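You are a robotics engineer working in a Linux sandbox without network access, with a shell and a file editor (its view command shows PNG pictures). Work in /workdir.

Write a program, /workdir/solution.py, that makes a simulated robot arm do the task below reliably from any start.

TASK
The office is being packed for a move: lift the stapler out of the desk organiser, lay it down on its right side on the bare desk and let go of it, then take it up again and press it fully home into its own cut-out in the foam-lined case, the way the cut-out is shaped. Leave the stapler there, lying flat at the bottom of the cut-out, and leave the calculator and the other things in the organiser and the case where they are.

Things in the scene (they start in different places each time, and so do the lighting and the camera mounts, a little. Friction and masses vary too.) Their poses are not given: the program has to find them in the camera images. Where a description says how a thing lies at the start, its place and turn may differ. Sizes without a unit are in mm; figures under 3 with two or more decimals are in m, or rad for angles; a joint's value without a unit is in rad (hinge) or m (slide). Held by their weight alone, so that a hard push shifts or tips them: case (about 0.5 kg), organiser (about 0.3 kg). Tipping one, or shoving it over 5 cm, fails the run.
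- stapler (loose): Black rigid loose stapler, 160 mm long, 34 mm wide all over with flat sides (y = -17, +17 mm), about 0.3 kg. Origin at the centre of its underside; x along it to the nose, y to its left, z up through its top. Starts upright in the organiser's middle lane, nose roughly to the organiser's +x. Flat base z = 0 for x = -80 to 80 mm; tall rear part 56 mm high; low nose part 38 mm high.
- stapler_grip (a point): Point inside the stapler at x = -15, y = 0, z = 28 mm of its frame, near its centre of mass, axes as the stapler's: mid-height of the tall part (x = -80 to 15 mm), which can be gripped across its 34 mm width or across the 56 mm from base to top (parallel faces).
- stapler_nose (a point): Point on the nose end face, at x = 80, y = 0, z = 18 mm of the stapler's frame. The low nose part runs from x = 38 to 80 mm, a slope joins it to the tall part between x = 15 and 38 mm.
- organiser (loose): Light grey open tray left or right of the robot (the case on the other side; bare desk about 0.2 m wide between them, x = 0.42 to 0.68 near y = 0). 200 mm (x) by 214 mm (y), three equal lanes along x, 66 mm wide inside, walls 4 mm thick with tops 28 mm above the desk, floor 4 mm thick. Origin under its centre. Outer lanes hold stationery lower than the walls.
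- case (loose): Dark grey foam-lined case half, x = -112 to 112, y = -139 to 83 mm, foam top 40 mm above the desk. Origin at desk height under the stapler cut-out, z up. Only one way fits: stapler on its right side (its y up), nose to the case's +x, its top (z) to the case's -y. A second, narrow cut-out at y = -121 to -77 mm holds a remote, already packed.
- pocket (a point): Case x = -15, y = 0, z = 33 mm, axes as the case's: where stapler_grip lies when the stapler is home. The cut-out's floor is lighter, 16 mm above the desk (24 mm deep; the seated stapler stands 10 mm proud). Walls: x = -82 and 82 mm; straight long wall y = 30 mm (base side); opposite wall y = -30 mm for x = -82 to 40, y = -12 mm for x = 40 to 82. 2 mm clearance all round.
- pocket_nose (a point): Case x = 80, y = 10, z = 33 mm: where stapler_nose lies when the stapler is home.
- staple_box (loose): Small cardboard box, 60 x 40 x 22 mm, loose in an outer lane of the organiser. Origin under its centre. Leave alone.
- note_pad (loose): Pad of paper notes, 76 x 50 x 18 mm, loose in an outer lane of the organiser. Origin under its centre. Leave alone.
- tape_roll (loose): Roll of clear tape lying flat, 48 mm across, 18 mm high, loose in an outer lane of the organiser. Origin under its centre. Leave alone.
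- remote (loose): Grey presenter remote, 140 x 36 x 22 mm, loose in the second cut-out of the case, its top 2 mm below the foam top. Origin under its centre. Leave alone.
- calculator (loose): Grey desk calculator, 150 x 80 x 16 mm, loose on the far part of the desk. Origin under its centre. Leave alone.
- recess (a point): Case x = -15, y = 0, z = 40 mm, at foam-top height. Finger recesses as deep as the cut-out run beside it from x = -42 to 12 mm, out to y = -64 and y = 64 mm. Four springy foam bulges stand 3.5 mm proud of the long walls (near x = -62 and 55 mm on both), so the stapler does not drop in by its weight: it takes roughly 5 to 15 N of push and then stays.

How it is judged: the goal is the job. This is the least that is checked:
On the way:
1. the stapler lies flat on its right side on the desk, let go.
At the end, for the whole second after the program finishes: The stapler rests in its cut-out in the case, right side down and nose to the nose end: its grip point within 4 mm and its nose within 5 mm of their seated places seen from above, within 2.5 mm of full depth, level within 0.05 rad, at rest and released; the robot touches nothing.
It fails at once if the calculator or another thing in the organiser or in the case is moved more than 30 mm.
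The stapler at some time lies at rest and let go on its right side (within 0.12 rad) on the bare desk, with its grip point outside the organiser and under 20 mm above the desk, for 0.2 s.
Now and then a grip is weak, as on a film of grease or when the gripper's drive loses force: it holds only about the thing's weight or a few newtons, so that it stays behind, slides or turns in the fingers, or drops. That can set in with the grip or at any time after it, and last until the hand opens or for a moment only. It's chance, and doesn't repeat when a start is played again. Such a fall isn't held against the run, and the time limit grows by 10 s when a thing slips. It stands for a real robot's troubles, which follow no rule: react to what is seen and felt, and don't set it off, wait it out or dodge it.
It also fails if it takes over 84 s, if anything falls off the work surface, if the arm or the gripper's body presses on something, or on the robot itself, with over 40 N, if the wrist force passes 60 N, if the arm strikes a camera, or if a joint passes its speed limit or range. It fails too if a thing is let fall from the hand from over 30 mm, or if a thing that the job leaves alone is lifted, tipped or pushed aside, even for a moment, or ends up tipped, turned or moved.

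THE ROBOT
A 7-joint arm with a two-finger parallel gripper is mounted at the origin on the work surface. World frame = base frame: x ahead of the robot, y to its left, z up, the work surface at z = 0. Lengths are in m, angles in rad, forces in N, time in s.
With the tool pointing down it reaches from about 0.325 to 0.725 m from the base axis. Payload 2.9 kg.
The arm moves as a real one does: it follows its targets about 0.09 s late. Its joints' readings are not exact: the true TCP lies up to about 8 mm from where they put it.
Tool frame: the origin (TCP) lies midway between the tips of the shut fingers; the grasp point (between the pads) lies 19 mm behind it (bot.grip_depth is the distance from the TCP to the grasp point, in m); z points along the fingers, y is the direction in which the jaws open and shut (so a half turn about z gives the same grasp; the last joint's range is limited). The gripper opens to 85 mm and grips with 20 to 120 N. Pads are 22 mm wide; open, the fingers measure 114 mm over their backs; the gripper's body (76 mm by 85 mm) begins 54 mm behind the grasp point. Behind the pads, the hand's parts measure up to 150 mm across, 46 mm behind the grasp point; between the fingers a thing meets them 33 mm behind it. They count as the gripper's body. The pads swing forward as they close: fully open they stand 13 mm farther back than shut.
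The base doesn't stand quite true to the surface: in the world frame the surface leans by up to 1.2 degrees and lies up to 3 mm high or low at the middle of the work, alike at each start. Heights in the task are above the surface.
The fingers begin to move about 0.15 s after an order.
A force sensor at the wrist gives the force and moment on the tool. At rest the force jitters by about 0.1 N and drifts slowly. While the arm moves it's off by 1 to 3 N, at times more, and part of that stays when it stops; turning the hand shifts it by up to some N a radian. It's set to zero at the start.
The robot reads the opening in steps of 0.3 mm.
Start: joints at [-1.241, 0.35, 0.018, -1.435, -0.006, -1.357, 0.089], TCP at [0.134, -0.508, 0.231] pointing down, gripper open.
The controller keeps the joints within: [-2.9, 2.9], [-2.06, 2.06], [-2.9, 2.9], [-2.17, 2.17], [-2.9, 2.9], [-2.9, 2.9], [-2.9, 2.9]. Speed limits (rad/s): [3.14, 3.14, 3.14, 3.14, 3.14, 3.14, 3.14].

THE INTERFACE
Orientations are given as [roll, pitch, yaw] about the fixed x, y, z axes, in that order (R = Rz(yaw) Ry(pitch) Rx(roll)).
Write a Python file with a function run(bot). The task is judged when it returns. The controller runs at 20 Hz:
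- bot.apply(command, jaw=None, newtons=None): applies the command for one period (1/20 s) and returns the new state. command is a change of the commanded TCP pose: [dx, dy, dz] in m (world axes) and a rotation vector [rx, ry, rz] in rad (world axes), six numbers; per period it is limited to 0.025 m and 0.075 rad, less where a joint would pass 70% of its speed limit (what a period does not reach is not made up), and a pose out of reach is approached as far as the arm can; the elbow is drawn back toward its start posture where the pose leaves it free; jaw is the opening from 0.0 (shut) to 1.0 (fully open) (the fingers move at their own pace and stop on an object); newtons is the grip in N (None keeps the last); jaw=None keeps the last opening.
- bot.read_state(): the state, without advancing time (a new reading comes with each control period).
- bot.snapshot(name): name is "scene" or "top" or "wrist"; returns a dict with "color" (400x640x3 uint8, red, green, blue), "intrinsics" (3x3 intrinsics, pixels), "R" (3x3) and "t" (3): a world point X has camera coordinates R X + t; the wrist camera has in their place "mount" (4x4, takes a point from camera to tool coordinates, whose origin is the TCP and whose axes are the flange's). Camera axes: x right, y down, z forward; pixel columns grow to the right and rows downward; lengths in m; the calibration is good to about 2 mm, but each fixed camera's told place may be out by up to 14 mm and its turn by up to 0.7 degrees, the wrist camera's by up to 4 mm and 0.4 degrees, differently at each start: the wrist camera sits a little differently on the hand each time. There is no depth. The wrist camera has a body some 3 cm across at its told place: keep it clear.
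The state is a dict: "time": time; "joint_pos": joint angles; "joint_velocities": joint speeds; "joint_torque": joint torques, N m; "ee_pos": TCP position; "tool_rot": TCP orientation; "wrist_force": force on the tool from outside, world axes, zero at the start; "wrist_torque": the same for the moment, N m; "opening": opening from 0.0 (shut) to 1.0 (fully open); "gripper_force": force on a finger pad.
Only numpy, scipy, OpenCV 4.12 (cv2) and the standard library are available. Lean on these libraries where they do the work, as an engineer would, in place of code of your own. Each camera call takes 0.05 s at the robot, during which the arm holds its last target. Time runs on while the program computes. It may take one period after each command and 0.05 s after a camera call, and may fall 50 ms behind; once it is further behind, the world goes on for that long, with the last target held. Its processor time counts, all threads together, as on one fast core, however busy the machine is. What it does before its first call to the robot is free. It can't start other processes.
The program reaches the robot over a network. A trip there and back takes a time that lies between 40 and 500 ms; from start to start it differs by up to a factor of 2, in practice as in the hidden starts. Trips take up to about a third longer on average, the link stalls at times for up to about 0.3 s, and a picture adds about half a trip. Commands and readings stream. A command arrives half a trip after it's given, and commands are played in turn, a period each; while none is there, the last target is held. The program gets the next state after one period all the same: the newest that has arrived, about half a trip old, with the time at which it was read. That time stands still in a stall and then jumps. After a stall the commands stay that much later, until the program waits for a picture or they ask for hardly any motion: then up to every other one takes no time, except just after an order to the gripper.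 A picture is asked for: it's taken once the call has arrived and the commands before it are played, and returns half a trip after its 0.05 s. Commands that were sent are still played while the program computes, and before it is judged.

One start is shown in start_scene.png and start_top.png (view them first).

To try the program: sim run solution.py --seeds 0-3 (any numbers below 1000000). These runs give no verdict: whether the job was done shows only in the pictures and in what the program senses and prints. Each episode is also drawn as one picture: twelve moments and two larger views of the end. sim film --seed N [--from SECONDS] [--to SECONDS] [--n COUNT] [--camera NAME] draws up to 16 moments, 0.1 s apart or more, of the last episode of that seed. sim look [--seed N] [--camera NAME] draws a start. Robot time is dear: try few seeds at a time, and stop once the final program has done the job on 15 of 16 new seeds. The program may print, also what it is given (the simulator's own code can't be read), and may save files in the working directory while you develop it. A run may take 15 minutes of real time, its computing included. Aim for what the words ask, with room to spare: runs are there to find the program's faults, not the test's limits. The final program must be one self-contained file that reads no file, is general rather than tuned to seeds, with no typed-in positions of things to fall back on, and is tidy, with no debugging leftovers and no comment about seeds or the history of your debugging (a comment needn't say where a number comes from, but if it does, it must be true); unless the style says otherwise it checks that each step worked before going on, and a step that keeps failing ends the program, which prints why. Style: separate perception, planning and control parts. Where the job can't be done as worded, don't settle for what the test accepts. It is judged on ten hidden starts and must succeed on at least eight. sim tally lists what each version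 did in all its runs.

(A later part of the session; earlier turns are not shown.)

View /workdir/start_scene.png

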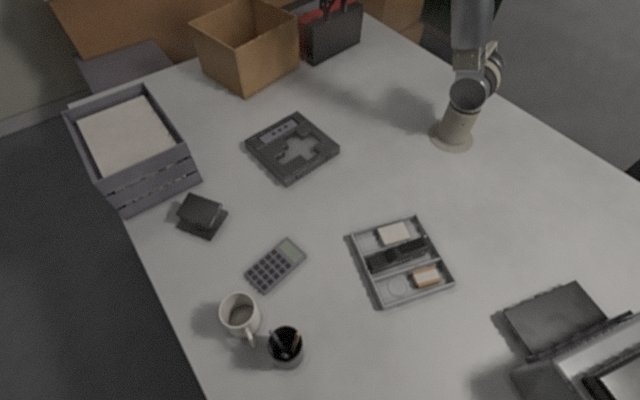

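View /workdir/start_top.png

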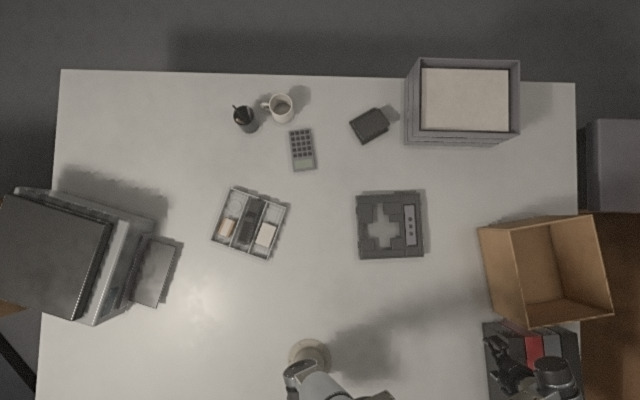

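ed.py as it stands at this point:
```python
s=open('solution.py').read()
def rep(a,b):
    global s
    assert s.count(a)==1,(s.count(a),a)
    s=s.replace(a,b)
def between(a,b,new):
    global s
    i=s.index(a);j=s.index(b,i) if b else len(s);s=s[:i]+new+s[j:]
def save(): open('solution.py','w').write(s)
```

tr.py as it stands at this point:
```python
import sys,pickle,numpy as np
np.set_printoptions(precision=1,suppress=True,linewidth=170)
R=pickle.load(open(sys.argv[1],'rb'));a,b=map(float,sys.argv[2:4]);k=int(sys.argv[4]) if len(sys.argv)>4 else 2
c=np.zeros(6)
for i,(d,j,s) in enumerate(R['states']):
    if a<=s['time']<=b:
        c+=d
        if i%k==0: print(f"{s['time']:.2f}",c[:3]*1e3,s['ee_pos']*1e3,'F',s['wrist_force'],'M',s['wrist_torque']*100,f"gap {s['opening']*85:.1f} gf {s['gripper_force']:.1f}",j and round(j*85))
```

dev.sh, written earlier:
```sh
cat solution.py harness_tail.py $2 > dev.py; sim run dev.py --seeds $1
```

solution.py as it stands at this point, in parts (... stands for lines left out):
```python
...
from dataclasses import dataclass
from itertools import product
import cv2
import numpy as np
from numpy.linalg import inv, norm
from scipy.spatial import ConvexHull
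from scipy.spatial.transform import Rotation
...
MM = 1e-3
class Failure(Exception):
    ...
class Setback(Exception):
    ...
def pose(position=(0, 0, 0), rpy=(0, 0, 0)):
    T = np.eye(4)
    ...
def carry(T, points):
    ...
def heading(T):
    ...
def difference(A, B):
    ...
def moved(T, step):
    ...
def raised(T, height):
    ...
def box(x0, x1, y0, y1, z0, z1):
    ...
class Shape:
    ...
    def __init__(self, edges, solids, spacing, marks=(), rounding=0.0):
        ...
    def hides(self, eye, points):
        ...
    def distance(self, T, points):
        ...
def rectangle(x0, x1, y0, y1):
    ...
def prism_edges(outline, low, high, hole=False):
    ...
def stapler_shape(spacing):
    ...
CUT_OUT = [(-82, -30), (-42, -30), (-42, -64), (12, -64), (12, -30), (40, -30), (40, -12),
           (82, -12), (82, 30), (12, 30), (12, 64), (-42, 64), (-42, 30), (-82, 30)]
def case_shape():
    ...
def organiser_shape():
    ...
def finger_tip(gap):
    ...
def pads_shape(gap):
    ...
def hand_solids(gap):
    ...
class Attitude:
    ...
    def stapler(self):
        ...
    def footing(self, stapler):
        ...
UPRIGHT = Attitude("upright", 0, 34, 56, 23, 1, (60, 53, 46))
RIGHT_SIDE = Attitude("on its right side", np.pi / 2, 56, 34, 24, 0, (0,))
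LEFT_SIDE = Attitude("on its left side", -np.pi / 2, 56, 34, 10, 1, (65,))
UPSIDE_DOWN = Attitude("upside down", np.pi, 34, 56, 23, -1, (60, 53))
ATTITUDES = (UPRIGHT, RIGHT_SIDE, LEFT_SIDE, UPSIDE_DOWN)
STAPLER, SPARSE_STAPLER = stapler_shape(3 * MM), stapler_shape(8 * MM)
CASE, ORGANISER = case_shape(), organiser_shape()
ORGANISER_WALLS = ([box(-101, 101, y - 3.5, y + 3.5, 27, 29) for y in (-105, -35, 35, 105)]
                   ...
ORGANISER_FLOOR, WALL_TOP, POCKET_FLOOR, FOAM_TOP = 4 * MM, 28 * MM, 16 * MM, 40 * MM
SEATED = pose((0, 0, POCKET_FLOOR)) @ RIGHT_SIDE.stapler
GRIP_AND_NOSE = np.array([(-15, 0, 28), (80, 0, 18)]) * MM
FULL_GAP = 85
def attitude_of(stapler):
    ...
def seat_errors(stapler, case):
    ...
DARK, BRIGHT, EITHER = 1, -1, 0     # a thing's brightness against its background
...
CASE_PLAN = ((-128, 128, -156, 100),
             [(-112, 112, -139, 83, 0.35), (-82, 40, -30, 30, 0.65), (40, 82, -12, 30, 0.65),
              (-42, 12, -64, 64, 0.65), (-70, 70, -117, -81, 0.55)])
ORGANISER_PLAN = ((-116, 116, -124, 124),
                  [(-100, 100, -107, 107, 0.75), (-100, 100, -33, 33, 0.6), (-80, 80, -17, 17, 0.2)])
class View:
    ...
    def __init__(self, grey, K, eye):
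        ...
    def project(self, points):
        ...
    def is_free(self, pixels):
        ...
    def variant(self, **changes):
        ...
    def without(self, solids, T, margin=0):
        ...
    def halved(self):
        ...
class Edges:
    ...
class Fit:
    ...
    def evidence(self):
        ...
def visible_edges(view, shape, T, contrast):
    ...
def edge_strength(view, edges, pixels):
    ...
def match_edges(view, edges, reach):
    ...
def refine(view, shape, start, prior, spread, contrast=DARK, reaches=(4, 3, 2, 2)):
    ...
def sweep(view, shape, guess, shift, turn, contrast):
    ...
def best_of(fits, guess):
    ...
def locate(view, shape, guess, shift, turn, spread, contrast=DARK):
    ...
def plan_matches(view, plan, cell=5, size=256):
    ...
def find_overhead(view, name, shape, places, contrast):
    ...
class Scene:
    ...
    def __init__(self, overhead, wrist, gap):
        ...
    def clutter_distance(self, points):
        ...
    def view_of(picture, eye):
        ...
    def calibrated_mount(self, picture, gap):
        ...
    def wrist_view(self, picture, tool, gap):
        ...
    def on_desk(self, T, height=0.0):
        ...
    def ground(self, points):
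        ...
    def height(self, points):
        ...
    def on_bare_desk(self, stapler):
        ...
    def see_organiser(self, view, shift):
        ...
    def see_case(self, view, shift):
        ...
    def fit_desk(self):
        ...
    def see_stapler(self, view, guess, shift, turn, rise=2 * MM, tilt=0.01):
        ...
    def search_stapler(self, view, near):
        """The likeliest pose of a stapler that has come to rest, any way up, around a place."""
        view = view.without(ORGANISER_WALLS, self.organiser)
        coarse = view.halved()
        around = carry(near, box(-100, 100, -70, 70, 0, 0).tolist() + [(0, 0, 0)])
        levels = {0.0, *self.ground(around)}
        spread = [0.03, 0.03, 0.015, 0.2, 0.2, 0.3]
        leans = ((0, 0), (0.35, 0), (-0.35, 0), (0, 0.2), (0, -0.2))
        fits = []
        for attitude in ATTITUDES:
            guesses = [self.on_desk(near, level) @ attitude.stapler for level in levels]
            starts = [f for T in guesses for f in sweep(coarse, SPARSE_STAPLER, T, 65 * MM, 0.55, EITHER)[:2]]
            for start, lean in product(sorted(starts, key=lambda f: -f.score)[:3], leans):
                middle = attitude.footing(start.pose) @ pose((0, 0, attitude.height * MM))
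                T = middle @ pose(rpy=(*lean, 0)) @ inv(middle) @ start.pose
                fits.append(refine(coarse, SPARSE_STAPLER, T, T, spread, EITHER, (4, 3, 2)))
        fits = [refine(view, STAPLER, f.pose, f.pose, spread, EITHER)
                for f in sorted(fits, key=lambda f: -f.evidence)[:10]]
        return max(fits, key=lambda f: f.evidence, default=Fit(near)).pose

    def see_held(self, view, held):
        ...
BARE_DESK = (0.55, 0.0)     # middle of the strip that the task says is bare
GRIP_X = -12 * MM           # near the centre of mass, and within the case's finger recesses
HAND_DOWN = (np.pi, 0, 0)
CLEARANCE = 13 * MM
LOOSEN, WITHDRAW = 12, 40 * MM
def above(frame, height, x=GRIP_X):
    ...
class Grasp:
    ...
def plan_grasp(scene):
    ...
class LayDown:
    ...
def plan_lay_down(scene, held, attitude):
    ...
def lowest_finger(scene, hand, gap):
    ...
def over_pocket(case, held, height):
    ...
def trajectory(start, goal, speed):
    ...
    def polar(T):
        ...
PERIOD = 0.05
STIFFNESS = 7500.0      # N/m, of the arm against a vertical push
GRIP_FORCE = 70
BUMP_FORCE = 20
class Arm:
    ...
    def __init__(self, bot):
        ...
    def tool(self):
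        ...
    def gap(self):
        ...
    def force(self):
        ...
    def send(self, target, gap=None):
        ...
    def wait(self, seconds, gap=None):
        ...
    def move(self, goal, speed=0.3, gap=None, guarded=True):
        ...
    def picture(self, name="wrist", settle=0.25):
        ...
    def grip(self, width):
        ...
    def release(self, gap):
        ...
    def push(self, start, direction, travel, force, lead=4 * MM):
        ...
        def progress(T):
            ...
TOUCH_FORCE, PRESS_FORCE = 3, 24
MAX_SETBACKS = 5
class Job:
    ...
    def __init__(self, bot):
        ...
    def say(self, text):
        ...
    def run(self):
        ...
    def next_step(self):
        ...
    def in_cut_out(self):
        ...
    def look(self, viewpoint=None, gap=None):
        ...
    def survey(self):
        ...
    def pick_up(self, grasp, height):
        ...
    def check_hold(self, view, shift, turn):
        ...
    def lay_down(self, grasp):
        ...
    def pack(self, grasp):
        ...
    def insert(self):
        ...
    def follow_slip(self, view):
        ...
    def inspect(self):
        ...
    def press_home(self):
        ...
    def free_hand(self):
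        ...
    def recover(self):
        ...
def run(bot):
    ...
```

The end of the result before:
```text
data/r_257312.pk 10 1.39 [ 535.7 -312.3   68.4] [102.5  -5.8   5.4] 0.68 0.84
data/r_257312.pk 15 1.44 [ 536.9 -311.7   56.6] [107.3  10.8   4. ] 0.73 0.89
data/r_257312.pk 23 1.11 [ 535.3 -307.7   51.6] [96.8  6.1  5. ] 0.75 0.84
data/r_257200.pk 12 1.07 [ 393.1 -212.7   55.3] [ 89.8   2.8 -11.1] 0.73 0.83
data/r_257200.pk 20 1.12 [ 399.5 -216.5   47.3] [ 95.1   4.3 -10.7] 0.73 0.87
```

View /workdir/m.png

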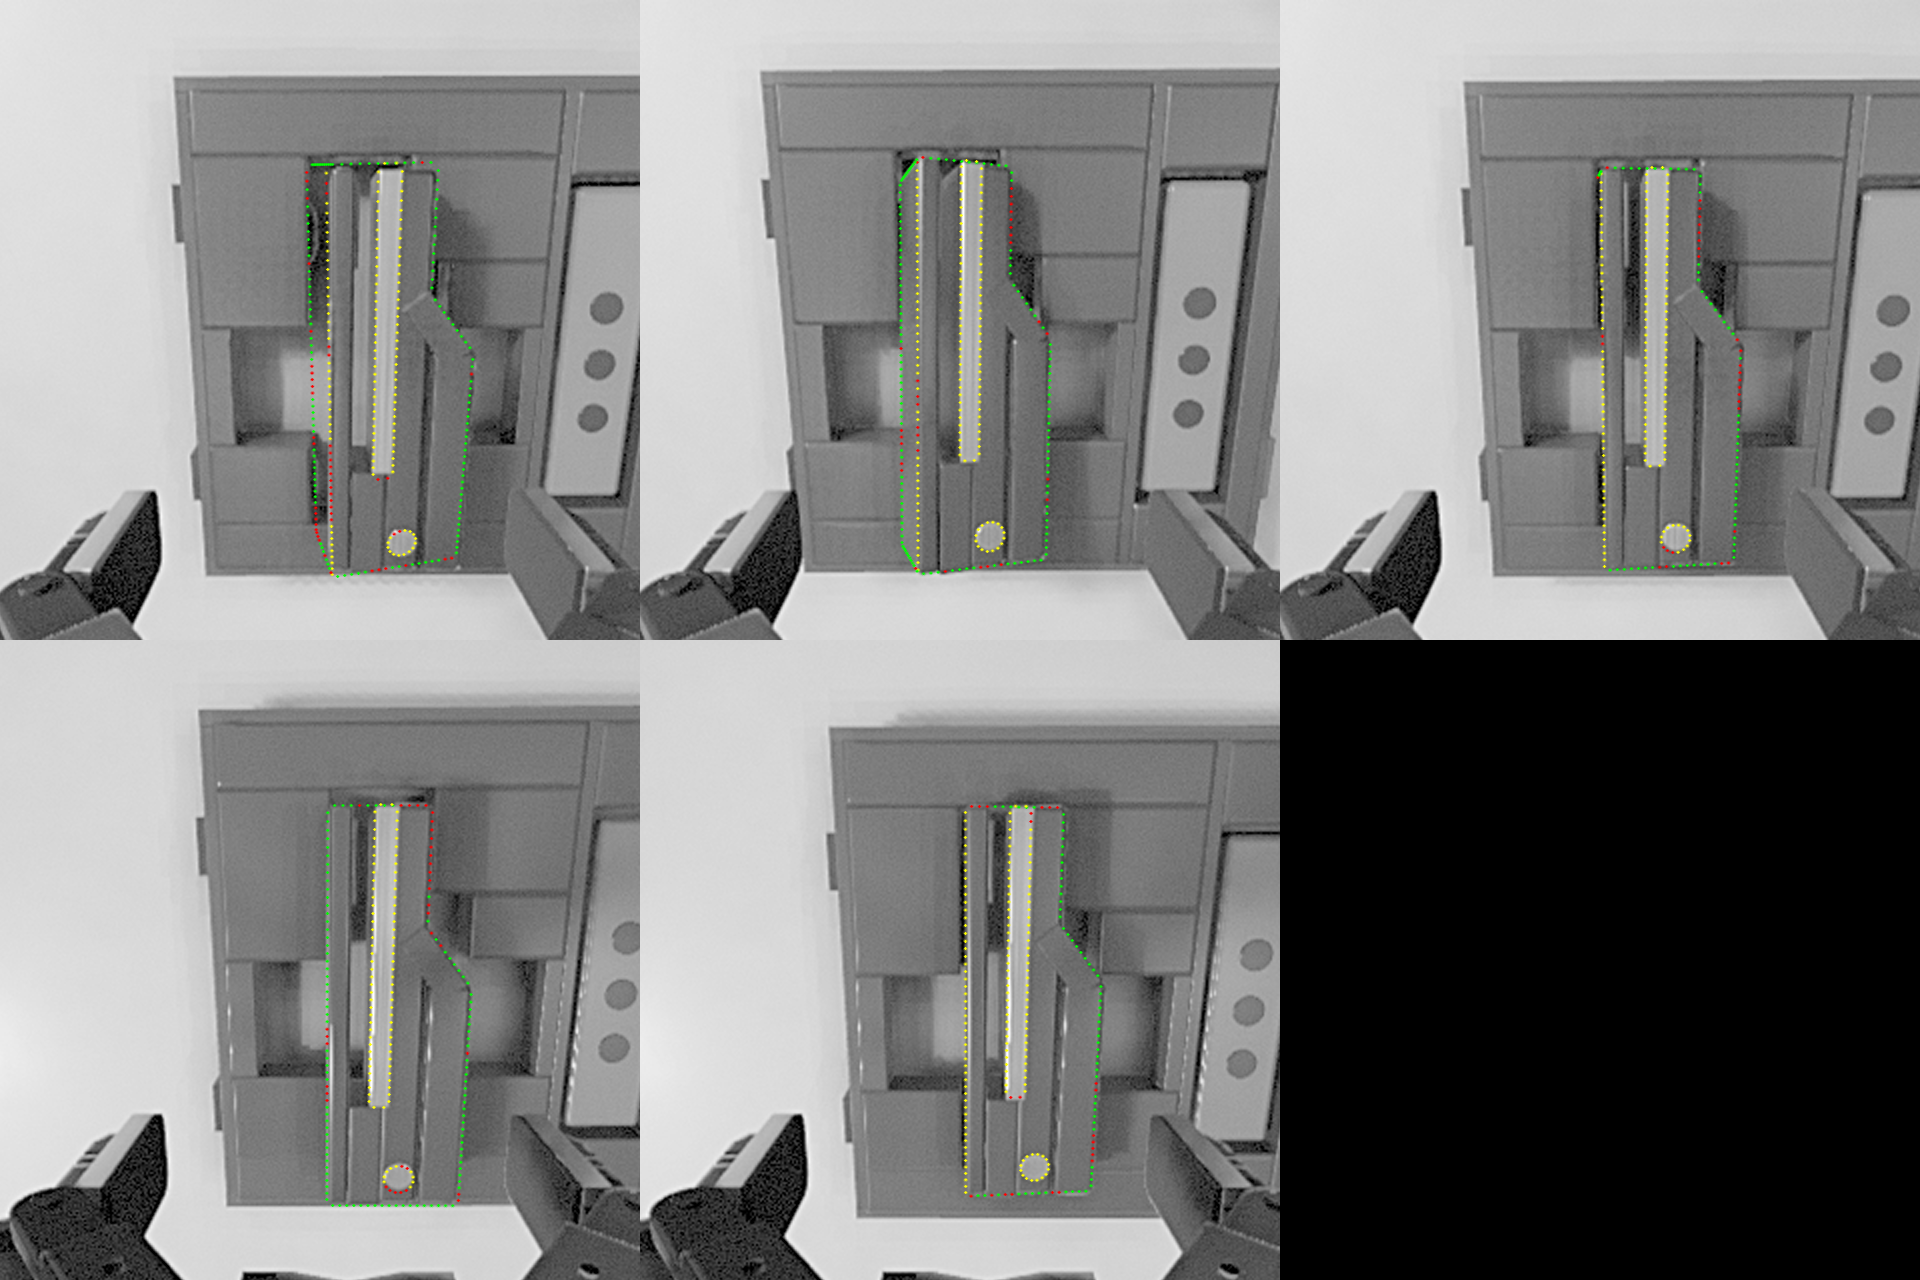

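```bash
cd /workdir; python3 - <<'E'
from ed import *
rep('''        return max(fits, key=lambda f: f.evidence, default=Fit(near)).pose
''','''        attitude = attitude_of(max(fits, key=lambda f: f.evidence, default=Fit(near)).pose)
        return best_of([f for f in fits if attitude_of(f.pose) is attitude], near).pose
''')
save()
E
cat >> harness_tail.py <<'E'
_sh=Scene.see_held
def _held(self,view,held):
    _depth[0]+=1;r=_sh(self,view,held);f=refine(view.variant(eye=self.mount),STAPLER,held if r is None else r,held if r is None else r,[1e-5]*6,EITHER,(2,));_depth[0]-=1
    _REC['fits'].append((len(_REC['pics'])-1,'STAPLER',self.mount,np.packbits(view.free),f.pose,(0,0,0,0,0),0,0))
    print(f"      [{len(_REC['pics'])-1} t={_REC['pics'][-1][2]['time']:.1f}] held",None if r is None else difference(r,held)*1e3,f"{f.score:.2f} {f.support:.2f}");return r
Scene.see_held=_held
E
cat > h_truth.py <<'E'
_jr=Job.run
def _jrun(self):
    _jr(self);a,c=self.arm,self.scene.case;out=[]
    for x,y,z in((-60,0,50),(-60,52,40),(55,52,40),(55,12,50)):
        T=c@pose((x*MM,y*MM,z*MM),HAND_DOWN)
        a.move(raised(T,(60-z)*MM),gap=0);a.picture();k=a.push(T,-c[:3,2],.006,5,.003);out.append((inv(c)@k)[2,3]*1e3);a.move(raised(T,(60-z)*MM))
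    print('TRUTH rear, foam, foam, nose',np.array(out))
Job.run=_jrun
E
sh dev.sh 3,5,6 h_truth.py
```

```text
seed 3: ran (72.58 s, 1.33 s of it while the program computed)
  peaks (forces smoothed over 0.04 s; joint_speed as a share of its limit): {'wrist_N': 27.98, 'joint_speed': 0.37}
  printed:
          [2 t=3.4] locate CASE [ 541.8 -337.9   -5.2    0.2    0.7    4.4] 0.76 0.76
          [3 t=6.5] locate ORGANISER [462.3 272.8  -2.1  -0.4   0.5 -34.5] 0.81 0.98
          [4 t=8.2] locate ORGANISER [462.1 272.7  -2.2  -0.4   0.7 -34.5] 0.77 0.92
          [4 t=8.2] locate STAPLER [453.5 277.2   1.4  -0.4   0.8 -35.2] 0.72 0.90
          [5 t=12.1] held [ 0.1  0.2 -1.3 -0.   1.5  0.6] 0.78 0.91
     17.6 s  touch 4.1
          [7 t=22.7] locate STAPLER [498.4   0.1  13.3  90.1   1.1   0.2] 0.86 0.98
     22.7 s  the stapler lies on its right side on the bare desk, let go
     25.8 s  setback: the stapler slipped out of the fingers
          search [497.5  -0.3  -3.7   0.2   0.8   0.3] [498.8   0.9  13.   91.6   2.3   0.6]
          [10 t=30.6] locate STAPLER [498.9   1.7  12.2  89.    2.3   0.8] 0.86 0.98
     30.6 s  found the stapler again, on its right side
          [11 t=36.2] held [ 1.6 -0.1 -1.5 -0.1  8.3  1.8] 0.86 0.94
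          [12 t=38.6] held [ 0.2  0.   0.2 -0.1  2.8  0.9] 0.79 0.89
          [12 t=38.6] locate CASE [ 542.8 -337.5   -5.5    0.3    1.     4.5] 0.79 0.85
          [13 t=40.1] held [-0.   0.1  0.3 -0.4  1.4 -0. ] 0.77 0.90
     45.6 s  pushed [ 0.9 -0.4  2.6  0.9 -0.3  2.1] True
          [14 t=48.1] locate CASE [ 542.6 -337.6   -4.8    0.9    1.     4.7] 0.77 0.84
          [14 t=48.1] locate STAPLER [ 542.1 -309.    31.8   91.4    0.     4.5] 0.79 0.90
     48.1 s  seen [1.2 1.1 2.7 1.2 0.9 4.4]
          [16 t=54.3] locate CASE [ 542.4 -337.6   -4.6    1.1    1.     4.7] 0.76 0.88
          [16 t=54.3] locate STAPLER [ 543.3 -308.9   32.2   90.5    0.7    4.6] 0.80 0.93
     54.3 s  seen [2.4 1.2 3.6 2.5 1.  4. ]
     54.3 s  the stapler is home: +2.0 mm from full depth by touch, 2.7 mm aside, tilted 0.012 rad
    TRUTH rear, foam, foam, nose [51.9 40.9 41.1 51.7]
    data/r_259805.pk
seed 5: ran (57.78 s, 0.85 s of it while the program computed)
  peaks (forces smoothed over 0.04 s; joint_speed as a share of its limit): {'wrist_N': 34.7, 'joint_speed': 0.43}
  printed:
          [2 t=3.2] locate CASE [ 394.4 -246.2   -3.2    0.     0.5  -10.8] 0.77 0.83
          [3 t=6.1] locate ORGANISER [565.1 246.4  -3.9  -0.    0.8 -24.4] 0.83 0.99
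          [4 t=7.7] locate ORGANISER [565.5 246.2  -4.5  -0.3   0.6 -24.4] 0.81 0.97
          [4 t=7.7] locate STAPLER [577.  244.   -1.6  -0.3   0.7 -25.3] 0.73 0.95
          [5 t=11.7] held [-0.  -0.1  0.4 -0.2 -2.9 -1. ] 0.68 0.74
     16.9 s  touch 3.2
          [7 t=22.0] locate STAPLER [498.4  59.2  13.2  89.8   0.7 -16.7] 0.87 0.98
     22.0 s  the stapler lies on its right side on the bare desk, let go
          [8 t=25.7] held [-0.5 -0.2  0.8 -0.2 -0.1  3.5] 0.82 0.96
          [9 t=28.0] held [-0.  -0.1 -0.6  0.6  2.1 -2.7] 0.73 0.91
          [9 t=28.0] locate CASE [ 395.2 -245.6   -3.2    0.1    0.9  -10.7] 0.79 0.90
          [10 t=29.6] held [-0.1 -0.  -0.5  0.6  1.9 -3. ] 0.74 0.93
     32.8 s  pushed [ 0.6 -0.4  1.3  0.6 -0.4  1.3] True
          [11 t=35.1] locate CASE [ 395.  -246.2   -2.5    0.5    0.9  -10.5] 0.78 0.92
          [11 t=35.1] locate STAPLER [ 401.6 -218.2   33.    89.8    0.   -10.6] 0.81 0.89
     35.1 s  seen [0.9 1.1 2.4 0.9 0.9 3.7]
          [13 t=40.3] locate CASE [ 394.7 -246.7   -2.3    0.7    0.8  -10.6] 0.78 0.91
          [13 t=40.3] locate STAPLER [ 401.2 -218.6   32.9   89.9    0.2  -10.7] 0.81 0.90
     40.3 s  seen [0.7 1.2 2.1 0.7 1.1 3. ]
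     40.3 s  the stapler is home: +2.1 mm from full depth by touch, 1.4 mm aside, tilted 0.018 rad
    TRUTH rear, foam, foam, nose [52.3 41.4 41.  51.7]
    data/r_259572.pk
seed 6: ran (73.15 s, 1.32 s of it while the program computed)
  peaks (forces smoothed over 0.04 s; joint_speed as a share of its limit): {'wrist_N': 26.36, 'joint_speed': 0.75}
  printed:
          [5 t=5.5] locate CASE [529.9 266.6  -6.9  -0.1   0.9  -6. ] 0.76 0.77
          [6 t=8.2] locate ORGANISER [ 482.1 -229.    -0.5    0.2    0.8    3.5] 0.82 1.00
          [7 t=9.9] locate ORGANISER [ 482.3 -229.7   -0.6    0.3    1.1    3.4] 0.75 0.92
          [7 t=9.9] locate STAPLER [ 473.3 -237.7    3.1    0.3    1.1   -0.3] 0.84 0.89
          [8 t=13.7] held [ 0.3 -0.1  0.5 -0.1 -4.   0.4] 0.86 0.79
     19.1 s  touch 2.0
          [13 t=25.6] locate STAPLER [410.5  46.9  14.9  89.    0.7 -34.9] 0.86 0.97
     25.6 s  the stapler lies on its right side on the bare desk, let go
     28.8 s  setback: the stapler slipped out of the fingers
          search [409.3  46.1  -2.1  -1.    0.6 -34.9] [410.2  45.9  16.   91.8   1.6 -34.8]
          [16 t=33.6] locate STAPLER [409.6  45.6  15.5  91.5   1.7 -34.8] 0.88 0.96
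     33.6 s  found the stapler again, on its right side
          [17 t=39.6] held [ 1.2 -0.3 -0.3  0.   3.4 -0.8] 0.77 0.83
          [18 t=41.8] held [ 0.9 -0.1 -1.2 -0.1  7.3 -0.4] 0.77 0.88
          [18 t=41.8] locate CASE [530.6 265.7  -6.8   0.1   1.2  -6.1] 0.79 0.89
          [19 t=43.4] held [ 0.9 -0.1 -1.   0.3  6.7 -0.5] 0.79 0.91
     46.9 s  pushed [0.8 0.2 2.4 0.8 0.4 2.6] True
          [20 t=49.3] locate CASE [530.1 265.6  -6.2   0.8   1.2  -5.8] 0.78 0.90
          [20 t=49.3] locate STAPLER [535.8 294.2  30.1  89.9   0.5  -5.9] 0.77 0.84
     49.3 s  seen [2.  1.5 3.3 2.  1.3 4.2]
          [22 t=55.0] locate CASE [530.1 265.4  -6.    1.1   1.2  -5.8] 0.79 0.90
          [22 t=55.0] locate STAPLER [536.  294.8  30.3  92.5  -0.3  -6.5] 0.77 0.86
     55.0 s  seen [1.9 2.6 1.7 1.9 1.6 4.4]
     55.0 s  the stapler is home: +1.7 mm from full depth by touch, 3.2 mm aside, tilted 0.036 rad
    TRUTH rear, foam, foam, nose [51.4 40.1 40.6 51.5]
    data/r_259820.pk
seed 3 drawn, picture: /workdir/pics/film_20_3.png
seed 5 drawn, picture: /workdir/pics/film_20_5.png
seed 6 drawn, picture: /workdir/pics/film_20_6.png
3 run
```

```bash
cd /workdir; python3 tr.py data/r_259805.pk 24.2 26.3 2; echo; python3 tr.py data/r_259820.pk 27.4 29.2 2; python3 - <<'E'
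import pickle,numpy as np
np.set_printoptions(precision=2,suppress=True,linewidth=170)
R=pickle.load(open('data/r_259820.pk','rb'))
for n,im,s in R['pics'][:14]: print(round(s['time'],2),s['joint_pos'],s['joint_velocities'],s['ee_pos']*1e3)
for d,j,s in R['states'][::4]:
    if 14.5<s['time']<18 or 21<s['time']<24.5: print(round(s['time'],2),s['joint_pos'],s['joint_velocities'],s['ee_pos']*1e3)
E
```

```text
24.24 [-0.1  0.  -4. ] [487.5 -28.5  27.1] F [-0.2  0.3  0.7] M [ 0.4 -0.   0. ] gap 80.0 gf 0.0 None
24.33 [ -0.2   0.  -10.7] [487.3 -28.4  20.7] F [-0.2  0.3 -0. ] M [-0.  -0.7  0.2] gap 80.0 gf 0.0 None
24.43 [ -0.3   0.  -15. ] [486.9 -28.4  13.4] F [-0.7 -0.1  0.4] M [-0.6  0.2 -0. ] gap 80.0 gf 0.0 None
24.54 [ -0.3   0.  -16.8] [486.6 -28.3   6. ] F [-0.3 -0.1  0. ] M [ 0.4  0.  -0.4] gap 80.0 gf 0.0 None
24.64 [ -0.3   0.  -17. ] [486.6 -28.3   2.3] F [-0.3 -0.3  0.2] M [-0.6 -0.2  0.2] gap 80.0 gf 0.0 0.0
24.73 [ -0.3   0.  -17. ] [486.6 -28.3   0.9] F [-0.2 -0.2  0.1] M [-0.3  0.1  0.3] gap 80.0 gf 0.0 0.0
24.84 [ -0.3   0.  -17. ] [486.6 -28.4   0.6] F [-0.3  0.1  0.1] M [0.6 0.3 0.2] gap 80.0 gf 0.0 0.0
24.94 [ -0.3   0.  -17. ] [486.3 -28.3   0.5] F [-0.2  0.   0.1] M [-0.3  0.4 -0.6] gap 67.7 gf 0.0 0.0
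25.03 [ -0.3   0.  -17. ] [486.1 -27.9   0.8] F [-0.2  1.3  9.4] M [ 14.7   5.  -18.5] gap 54.7 gf 73.6 0.0
25.14 [ -0.3   0.  -17. ] [486.5 -27.8   0.7] F [ 0.2  1.8 11. ] M [67.3  4.   0.6] gap 54.7 gf 79.8 0.0
25.24 [ -0.3   0.  -16.6] [486.5 -27.8   0.7] F [0.9 1.1 4.9] M [ 15.9 -17.8  -1.5] gap 54.7 gf 79.4 None
25.34 [ -0.3   0.  -13.5] [485.9 -27.9   0.2] F [0.1 0.9 0.9] M [ 11.  -11.4   0.2] gap 55.7 gf 11.5 None
25.44 [-0.3  0.  -6. ] [485.7 -27.9   0.2] F [ 0.8  1.3 -0.2] M [ 17.1 -16.   -0.1] gap 55.7 gf 9.4 None
25.53 [-0.3  0.   5.7] [483.5 -27.9   0.9] F [ 0.3  1.1 -1.7] M [21.1 -6.4  0.1] gap 55.7 gf 9.1 None
25.63 [-0.3  0.  19.8] [483.4 -27.9   8.8] F [ 0.   1.4 -0.9] M [30.7 -0.6 -0.6] gap 55.7 gf 6.9 None
25.74 [-0.3  0.  31.5] [485.1 -27.8  23.5] F [-0.6  2.7 -0.6] M [37.7  0.2 -1.1] gap 55.4 gf 6.8 None
25.84 [-0.3  0.  38.9] [485.9 -29.   38. ] F [-0.1 -0.2  0.4] M [-0.2 -0.5 -0.3] gap 44.0 gf 0.0 None
25.94 [-0.3  0.  38.9] [486.3 -29.8  49.4] F [-0.3 -0.7  0. ] M [-0.4 -0.1  0.2] gap 28.6 gf 0.0 None
26.03 [-0.3  0.  38.9] [486.8 -29.6  55.3] F [-0.3 -0.4  0.8] M [-1.4 -1.4  0. ] gap 13.8 gf 0.0 None

27.50 [-0.  -0.  -0.2] [384.4  30.3   7.9] F [-0.5  0.1 -0.1] M [ 0.1  1.5 -1.4] gap 80.0 gf 0.0 0.0
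27.62 [-0.  -0.  -0.2] [384.4  30.5   4.9] F [-0.4 -0.2  0.3] M [ 0.   1.8 -0.4] gap 80.0 gf 0.0 0.0
27.71 [-0.  -0.  -0.2] [384.4  30.8   4. ] F [-0.6 -0.   0.3] M [ 0.3  2.1 -1.5] gap 80.0 gf 0.0 0.0
27.82 [-0.  -0.  -0.2] [384.1  31.4   3.3] F [-0.7  0.   0.6] M [ 0.6  2.5 -2.3] gap 73.2 gf 0.0 0.0
27.91 [-0.  -0.  -0.2] [383.8  31.    2.9] F [-0.6 -0.1  0.5] M [-0.5  1.8 -2.1] gap 60.3 gf 0.0 0.0
28.02 [-0.  -0.  -0.2] [384.6  30.6   3.1] F [0.7 1.3 8.6] M [18.   3.7 -0.2] gap 54.7 gf 77.6 0.0
28.11 [-0.  -0.  -0.2] [384.6  30.6   3.1] F [-0.3  0.4  7.8] M [12.4  7.3 -1.7] gap 54.7 gf 77.3 0.0
28.21 [-0.  -0.   1.2] [384.6  30.7   2.9] F [-0.3  0.5  3.7] M [15.9 -6.7 -3.9] gap 55.4 gf 37.4 None
28.31 [-0.  -0.   6.5] [384.7  30.7   2.6] F [ 1.   0.7 -0.3] M [ 18.5 -27.2  -4.3] gap 55.4 gf 16.8 None
28.41 [-0. -0. 16.] [384.7  30.6   3.7] F [-0.4  1.  -1.2] M [17.1 -2.6 -4.4] gap 55.4 gf 15.9 None
28.51 [-0.  -0.  29.4] [383.8  30.7   7.5] F [ 0.6  0.9 -0.9] M [ 20.9 -22.8  -2.5] gap 55.4 gf 14.0 None
28.59 [-0.  -0.  42.8] [381.5  31.1  13.5] F [-0.4  0.9 -1.3] M [ 28.6 -15.4  -0. ] gap 55.4 gf 11.6 None
28.70 [-0.  -0.  52.3] [382.   30.5  26.8] F [-0.3  0.7 -1.8] M [12.6 -7.3 -1.1] gap 55.1 gf 15.0 None
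28.81 [-0.  -0.  57.6] [382.5  30.2  41.7] F [-0.5 -0.1  0.8] M [-0.6  1.3 -0.5] gap 40.6 gf 0.0 None
28.91 [-0.  -0.  57.6] [383.1  30.3  52.7] F [-0.7  0.4  0.2] M [ 0.6  1.8 -0.7] gap 24.9 gf 0.0 None
29.02 [-0.  -0.  57.6] [383.8  30.4  60. ] F [-0.7  0.6  0.8] M [ 2.8  0.3 -0.9] gap 7.4 gf 0.0 None
0.12 [-1.24  0.35  0.02 -1.44 -0.01 -1.36  0.09] [ 0.01 -0.   -0.    0.   -0.01  0.   -0.  ] [ 133.8  -505.62  226.01]
0.3 [-1.25  0.35  0.02 -1.44 -0.01 -1.36  0.09] [-0. -0. -0. -0.  0.  0.  0.] [ 133.75 -505.63  225.96]
4.17 [ 0.29  0.46  0.35 -1.46 -0.18 -1.24  0.78] [ 0.07  0.01 -0.01  0.01  0.03  0.01 -0.02] [519.87 250.57 162.23]
4.61 [ 0.31  0.47  0.33 -1.46 -0.16 -1.24  0.77] [-0.    0.01 -0.04  0.01  0.02  0.01 -0.02] [517.43 255.91 162.  ]
5.04 [ 0.33  0.47  0.3  -1.45 -0.15 -1.24  0.76] [ 0.04  0.   -0.03  0.01  0.02  0.   -0.01] [517.38 255.94 162.02]
5.47 [ 0.35  0.47  0.28 -1.45 -0.14 -1.24  0.75] [ 0.02  0.   -0.03  0.01  0.01 -0.   -0.01] [517.43 255.98 161.97]
8.18 [-0.38  0.39  0.01 -1.57 -0.   -1.17 -0.43] [ 0.01 -0.   -0.   -0.    0.   -0.    0.01] [ 465.94 -232.4   156.54]
9.91 [-0.37  0.48  0.   -1.63 -0.   -1.04 -0.42] [-0.  0. -0.  0. -0. -0. -0.] [ 471.63 -228.99   89.74]
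13.72 [-0.38  0.5  -0.01 -1.66  0.01 -1.   -0.39] [ 0. -0.  0.  0.  0. -0.  0.] [ 461.7  -237.49   72.32]
18.07 [-0.18  0.72 -0.54 -2.17  1.49 -1.37 -1.24] [ 0.    0.01  0.   -0.    0.01 -0.01 -0.  ] [388.42  34.06  38.94]
24.32 [ 0.9   0.58 -0.93 -1.86  0.54 -1.    0.34] [-0.05 -0.05  0.07 -0.03 -0.08  0.03  0.06] [387.81  32.63  83.65]
24.75 [ 0.87  0.54 -0.88 -1.87  0.49 -0.99  0.38] [-0.04 -0.06  0.08 -0.02 -0.07  0.03  0.06] [386.17  31.12  82.67]
25.19 [ 0.84  0.51 -0.83 -1.88  0.45 -0.97  0.41] [-0.03 -0.03  0.06 -0.01 -0.05  0.01  0.04] [386.01  31.13  82.57]
25.62 [ 0.82  0.49 -0.79 -1.89  0.41 -0.96  0.45] [-0.04 -0.04  0.07 -0.01 -0.06  0.02  0.05] [385.96  31.17  82.51]
14.59 [-0.18  0.44 -0.05 -1.76  0.01 -0.96 -0.05] [ 0.6  -0.2  -0.09 -0.33  0.03  0.13  1.  ] [ 461.25 -147.16   74.31]
14.88 [-0.07  0.4  -0.06 -1.82  0.02 -0.94  0.12] [-0.05  0.   -0.02 -0.03  0.01  0.03  0.05] [453.11 -99.31  74.21]
15.07 [ 0.    0.37 -0.08 -1.87  0.02 -0.92  0.28] [ 0.67 -0.23  0.15 -0.35  0.01  0.09  1.26] [441.26 -71.93  73.42]
15.27 [ 0.13  0.33 -0.08 -1.93  0.03 -0.9   0.49] [ 0.55 -0.19 -0.05 -0.29  0.    0.06  0.99] [425.29 -19.21  73.3 ]
15.47 [ 0.22  0.3  -0.09 -1.98  0.03 -0.89  0.65] [ 0.36 -0.13 -0.02 -0.19  0.    0.05  0.64] [407.65  13.49  73.2 ]
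15.68 [ 0.28  0.28 -0.09 -2.01  0.03 -0.88  0.76] [ 0.18 -0.07 -0.01 -0.09  0.    0.02  0.32] [395.51  32.6   73.09]
15.87 [ 0.29  0.27 -0.09 -2.02  0.03 -0.87  0.79] [ 0.02 -0.   -0.02 -0.03 -0.    0.02  0.03] [390.91  37.47  72.47]
16.07 [ 0.29  0.27 -0.1  -2.03  0.03 -0.86  0.77] [-0.09 -0.05 -0.   -0.08  0.15  0.13 -0.18] [390.42  36.96  71.54]
16.27 [ 0.26  0.25 -0.1  -2.05  0.09 -0.82  0.71] [-0.23 -0.12 -0.   -0.17  0.39  0.27 -0.49] [389.59  36.19  69.65]
16.47 [ 0.19  0.22 -0.1  -2.09  0.2  -0.76  0.56] [-0.43 -0.13  0.01 -0.23  0.79  0.36 -1.  ] [389.21  34.63  66.61]
16.67 [ 0.09  0.2  -0.1  -2.13  0.42 -0.69  0.27] [-0.57 -0.   -0.08 -0.2   1.48  0.19 -1.89] [388.67  36.12  61.94]
16.87 [ 0.    0.23 -0.17 -2.16  0.74 -0.7  -0.15] [-0.26  0.32 -0.66 -0.05  1.7  -0.34 -2.19] [390.16  32.77  58.21]
17.05 [-0.02  0.32 -0.33 -2.17  1.05 -0.81 -0.55] [-0.08  0.69 -0.93 -0.02  1.58 -0.96 -2.11] [387.72  33.77  52.18]
17.26 [-0.05  0.48 -0.49 -2.17  1.31 -1.04 -0.91] [-0.22  0.79 -0.57 -0.    0.88 -1.09 -1.29] [386.91  32.78  45.72]
17.47 [-0.11  0.62 -0.56 -2.17  1.43 -1.23 -1.12] [-0.3   0.5  -0.09  0.    0.35 -0.67 -0.65] [387.35  31.15  41.44]
17.66 [-0.16  0.69 -0.56 -2.17  1.47 -1.32 -1.21] [-0.23  0.23  0.05  0.    0.11 -0.29 -0.3 ] [387.24  29.1   38.97]
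21.16 [-0.29  0.8  -0.57 -2.15  1.44 -1.46 -1.32] [-0.02  0.01 -0.01  0.01 -0.03 -0.02 -0.02] [368.57   3.49  32.99]
21.36 [-0.29  0.8  -0.57 -2.15  1.43 -1.46 -1.32] [ 0.   -0.   -0.01  0.   -0.01 -0.01 -0.  ] [367.52   2.67  33.07]
21.56 [-0.29  0.79 -0.58 -2.15  1.43 -1.46 -1.31] [ 0.09 -0.18 -0.1   0.   -0.08 -0.03  0.18] [366.36   1.93  36.75]
21.77 [-0.26  0.73 -0.61 -2.15  1.4  -1.47 -1.25] [ 0.14 -0.3  -0.13 -0.   -0.12 -0.03  0.28] [367.36   2.1   57.64]
21.95 [-0.24  0.69 -0.62 -2.15  1.39 -1.48 -1.21] [ 0.06 -0.1  -0.05 -0.   -0.04 -0.01  0.11] [367.39   2.9   70.78]
22.17 [-0.23  0.68 -0.63 -2.15  1.38 -1.48 -1.2 ] [ 0.11 -0.07 -0.05 -0.   -0.02  0.07  0.11] [367.14   3.46  73.89]
22.36 [-0.19  0.65 -0.65 -2.15  1.37 -1.44 -1.16] [ 0.36 -0.22 -0.16 -0.   -0.07  0.3   0.35] [367.77   4.2   73.63]
22.57 [-0.08  0.59 -0.7  -2.14  1.35 -1.35 -1.05] [ 0.69 -0.36 -0.28  0.04 -0.2   0.55  0.69] [369.27   6.65  74.33]
22.77 [ 0.1   0.52 -0.76 -2.13  1.28 -1.21 -0.87] [ 1.09 -0.38 -0.39  0.13 -0.45  0.76  1.12] [371.14  10.38  75.27]
22.96 [ 0.34  0.46 -0.85 -2.09  1.17 -1.07 -0.62] [ 1.36 -0.16 -0.48  0.24 -0.74  0.67  1.47] [373.46  15.14  76.65]
23.16 [ 0.61  0.46 -0.95 -2.03  1.01 -0.98 -0.32] [ 1.28  0.23 -0.5   0.33 -0.76  0.2   1.4 ] [377.13  22.9   80.03]
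23.36 [ 0.8   0.53 -1.03 -1.96  0.88 -0.97 -0.08] [ 0.69  0.39 -0.26  0.33 -0.52 -0.11  1.02] [381.54  28.46  81.6 ]
23.56 [ 0.9   0.6  -1.05 -1.9   0.78 -1.    0.09] [ 0.29  0.24  0.    0.25 -0.48 -0.14  0.69] [384.47  34.06  82.56]
23.77 [ 0.93  0.63 -1.04 -1.87  0.69 -1.02  0.21] [ 0.07  0.04  0.15  0.13 -0.38 -0.05  0.46] [385.87  34.39  84.43]
23.97 [ 0.93  0.63 -1.   -1.85  0.62 -1.03  0.28] [-0.04 -0.07  0.22  0.02 -0.28 -0.    0.24] [385.19  35.51  83.14]
24.43 [ 0.89  0.58 -0.92 -1.86  0.54 -1.    0.34] [-0.02 -0.    0.01 -0.01 -0.02  0.01  0.01] [387.09  31.89  83.12]
```

```bash
cd /workdir; python3 - <<'E'
import pickle,glob,numpy as np
from solution import *
from scipy.optimize import least_squares
S=[s for f in glob.glob('data/r_259*.pk') for _,_,s in pickle.load(open(f,'rb'))['states'][::10]]
T=np.array([pose(s['ee_pos'],s['tool_rot']) for s in S]);q=np.array([s['joint_pos'] for s in S])
def d(p): return norm(T[:,:3,3]-p[0]*T[:,:3,2]-[0,0,p[1]],axis=1)
r=least_squares(lambda p:d(p)-np.polyval(p[2:],q[:,3]),[.33,.3,0,0,.6]);print(r.x,np.std(r.fun),[np.polyval(r.x[2:],a).round(3) for a in(-2.17,-2.1,-2.05,-2,-1.5)])
E
```

```text
[ 0.32817904  0.27186324 -0.15926442 -0.1836403   0.67699136] 0.010086177235070139 [np.float64(0.326), np.float64(0.36), np.float64(0.384), np.float64(0.407), np.float64(0.594)]
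```

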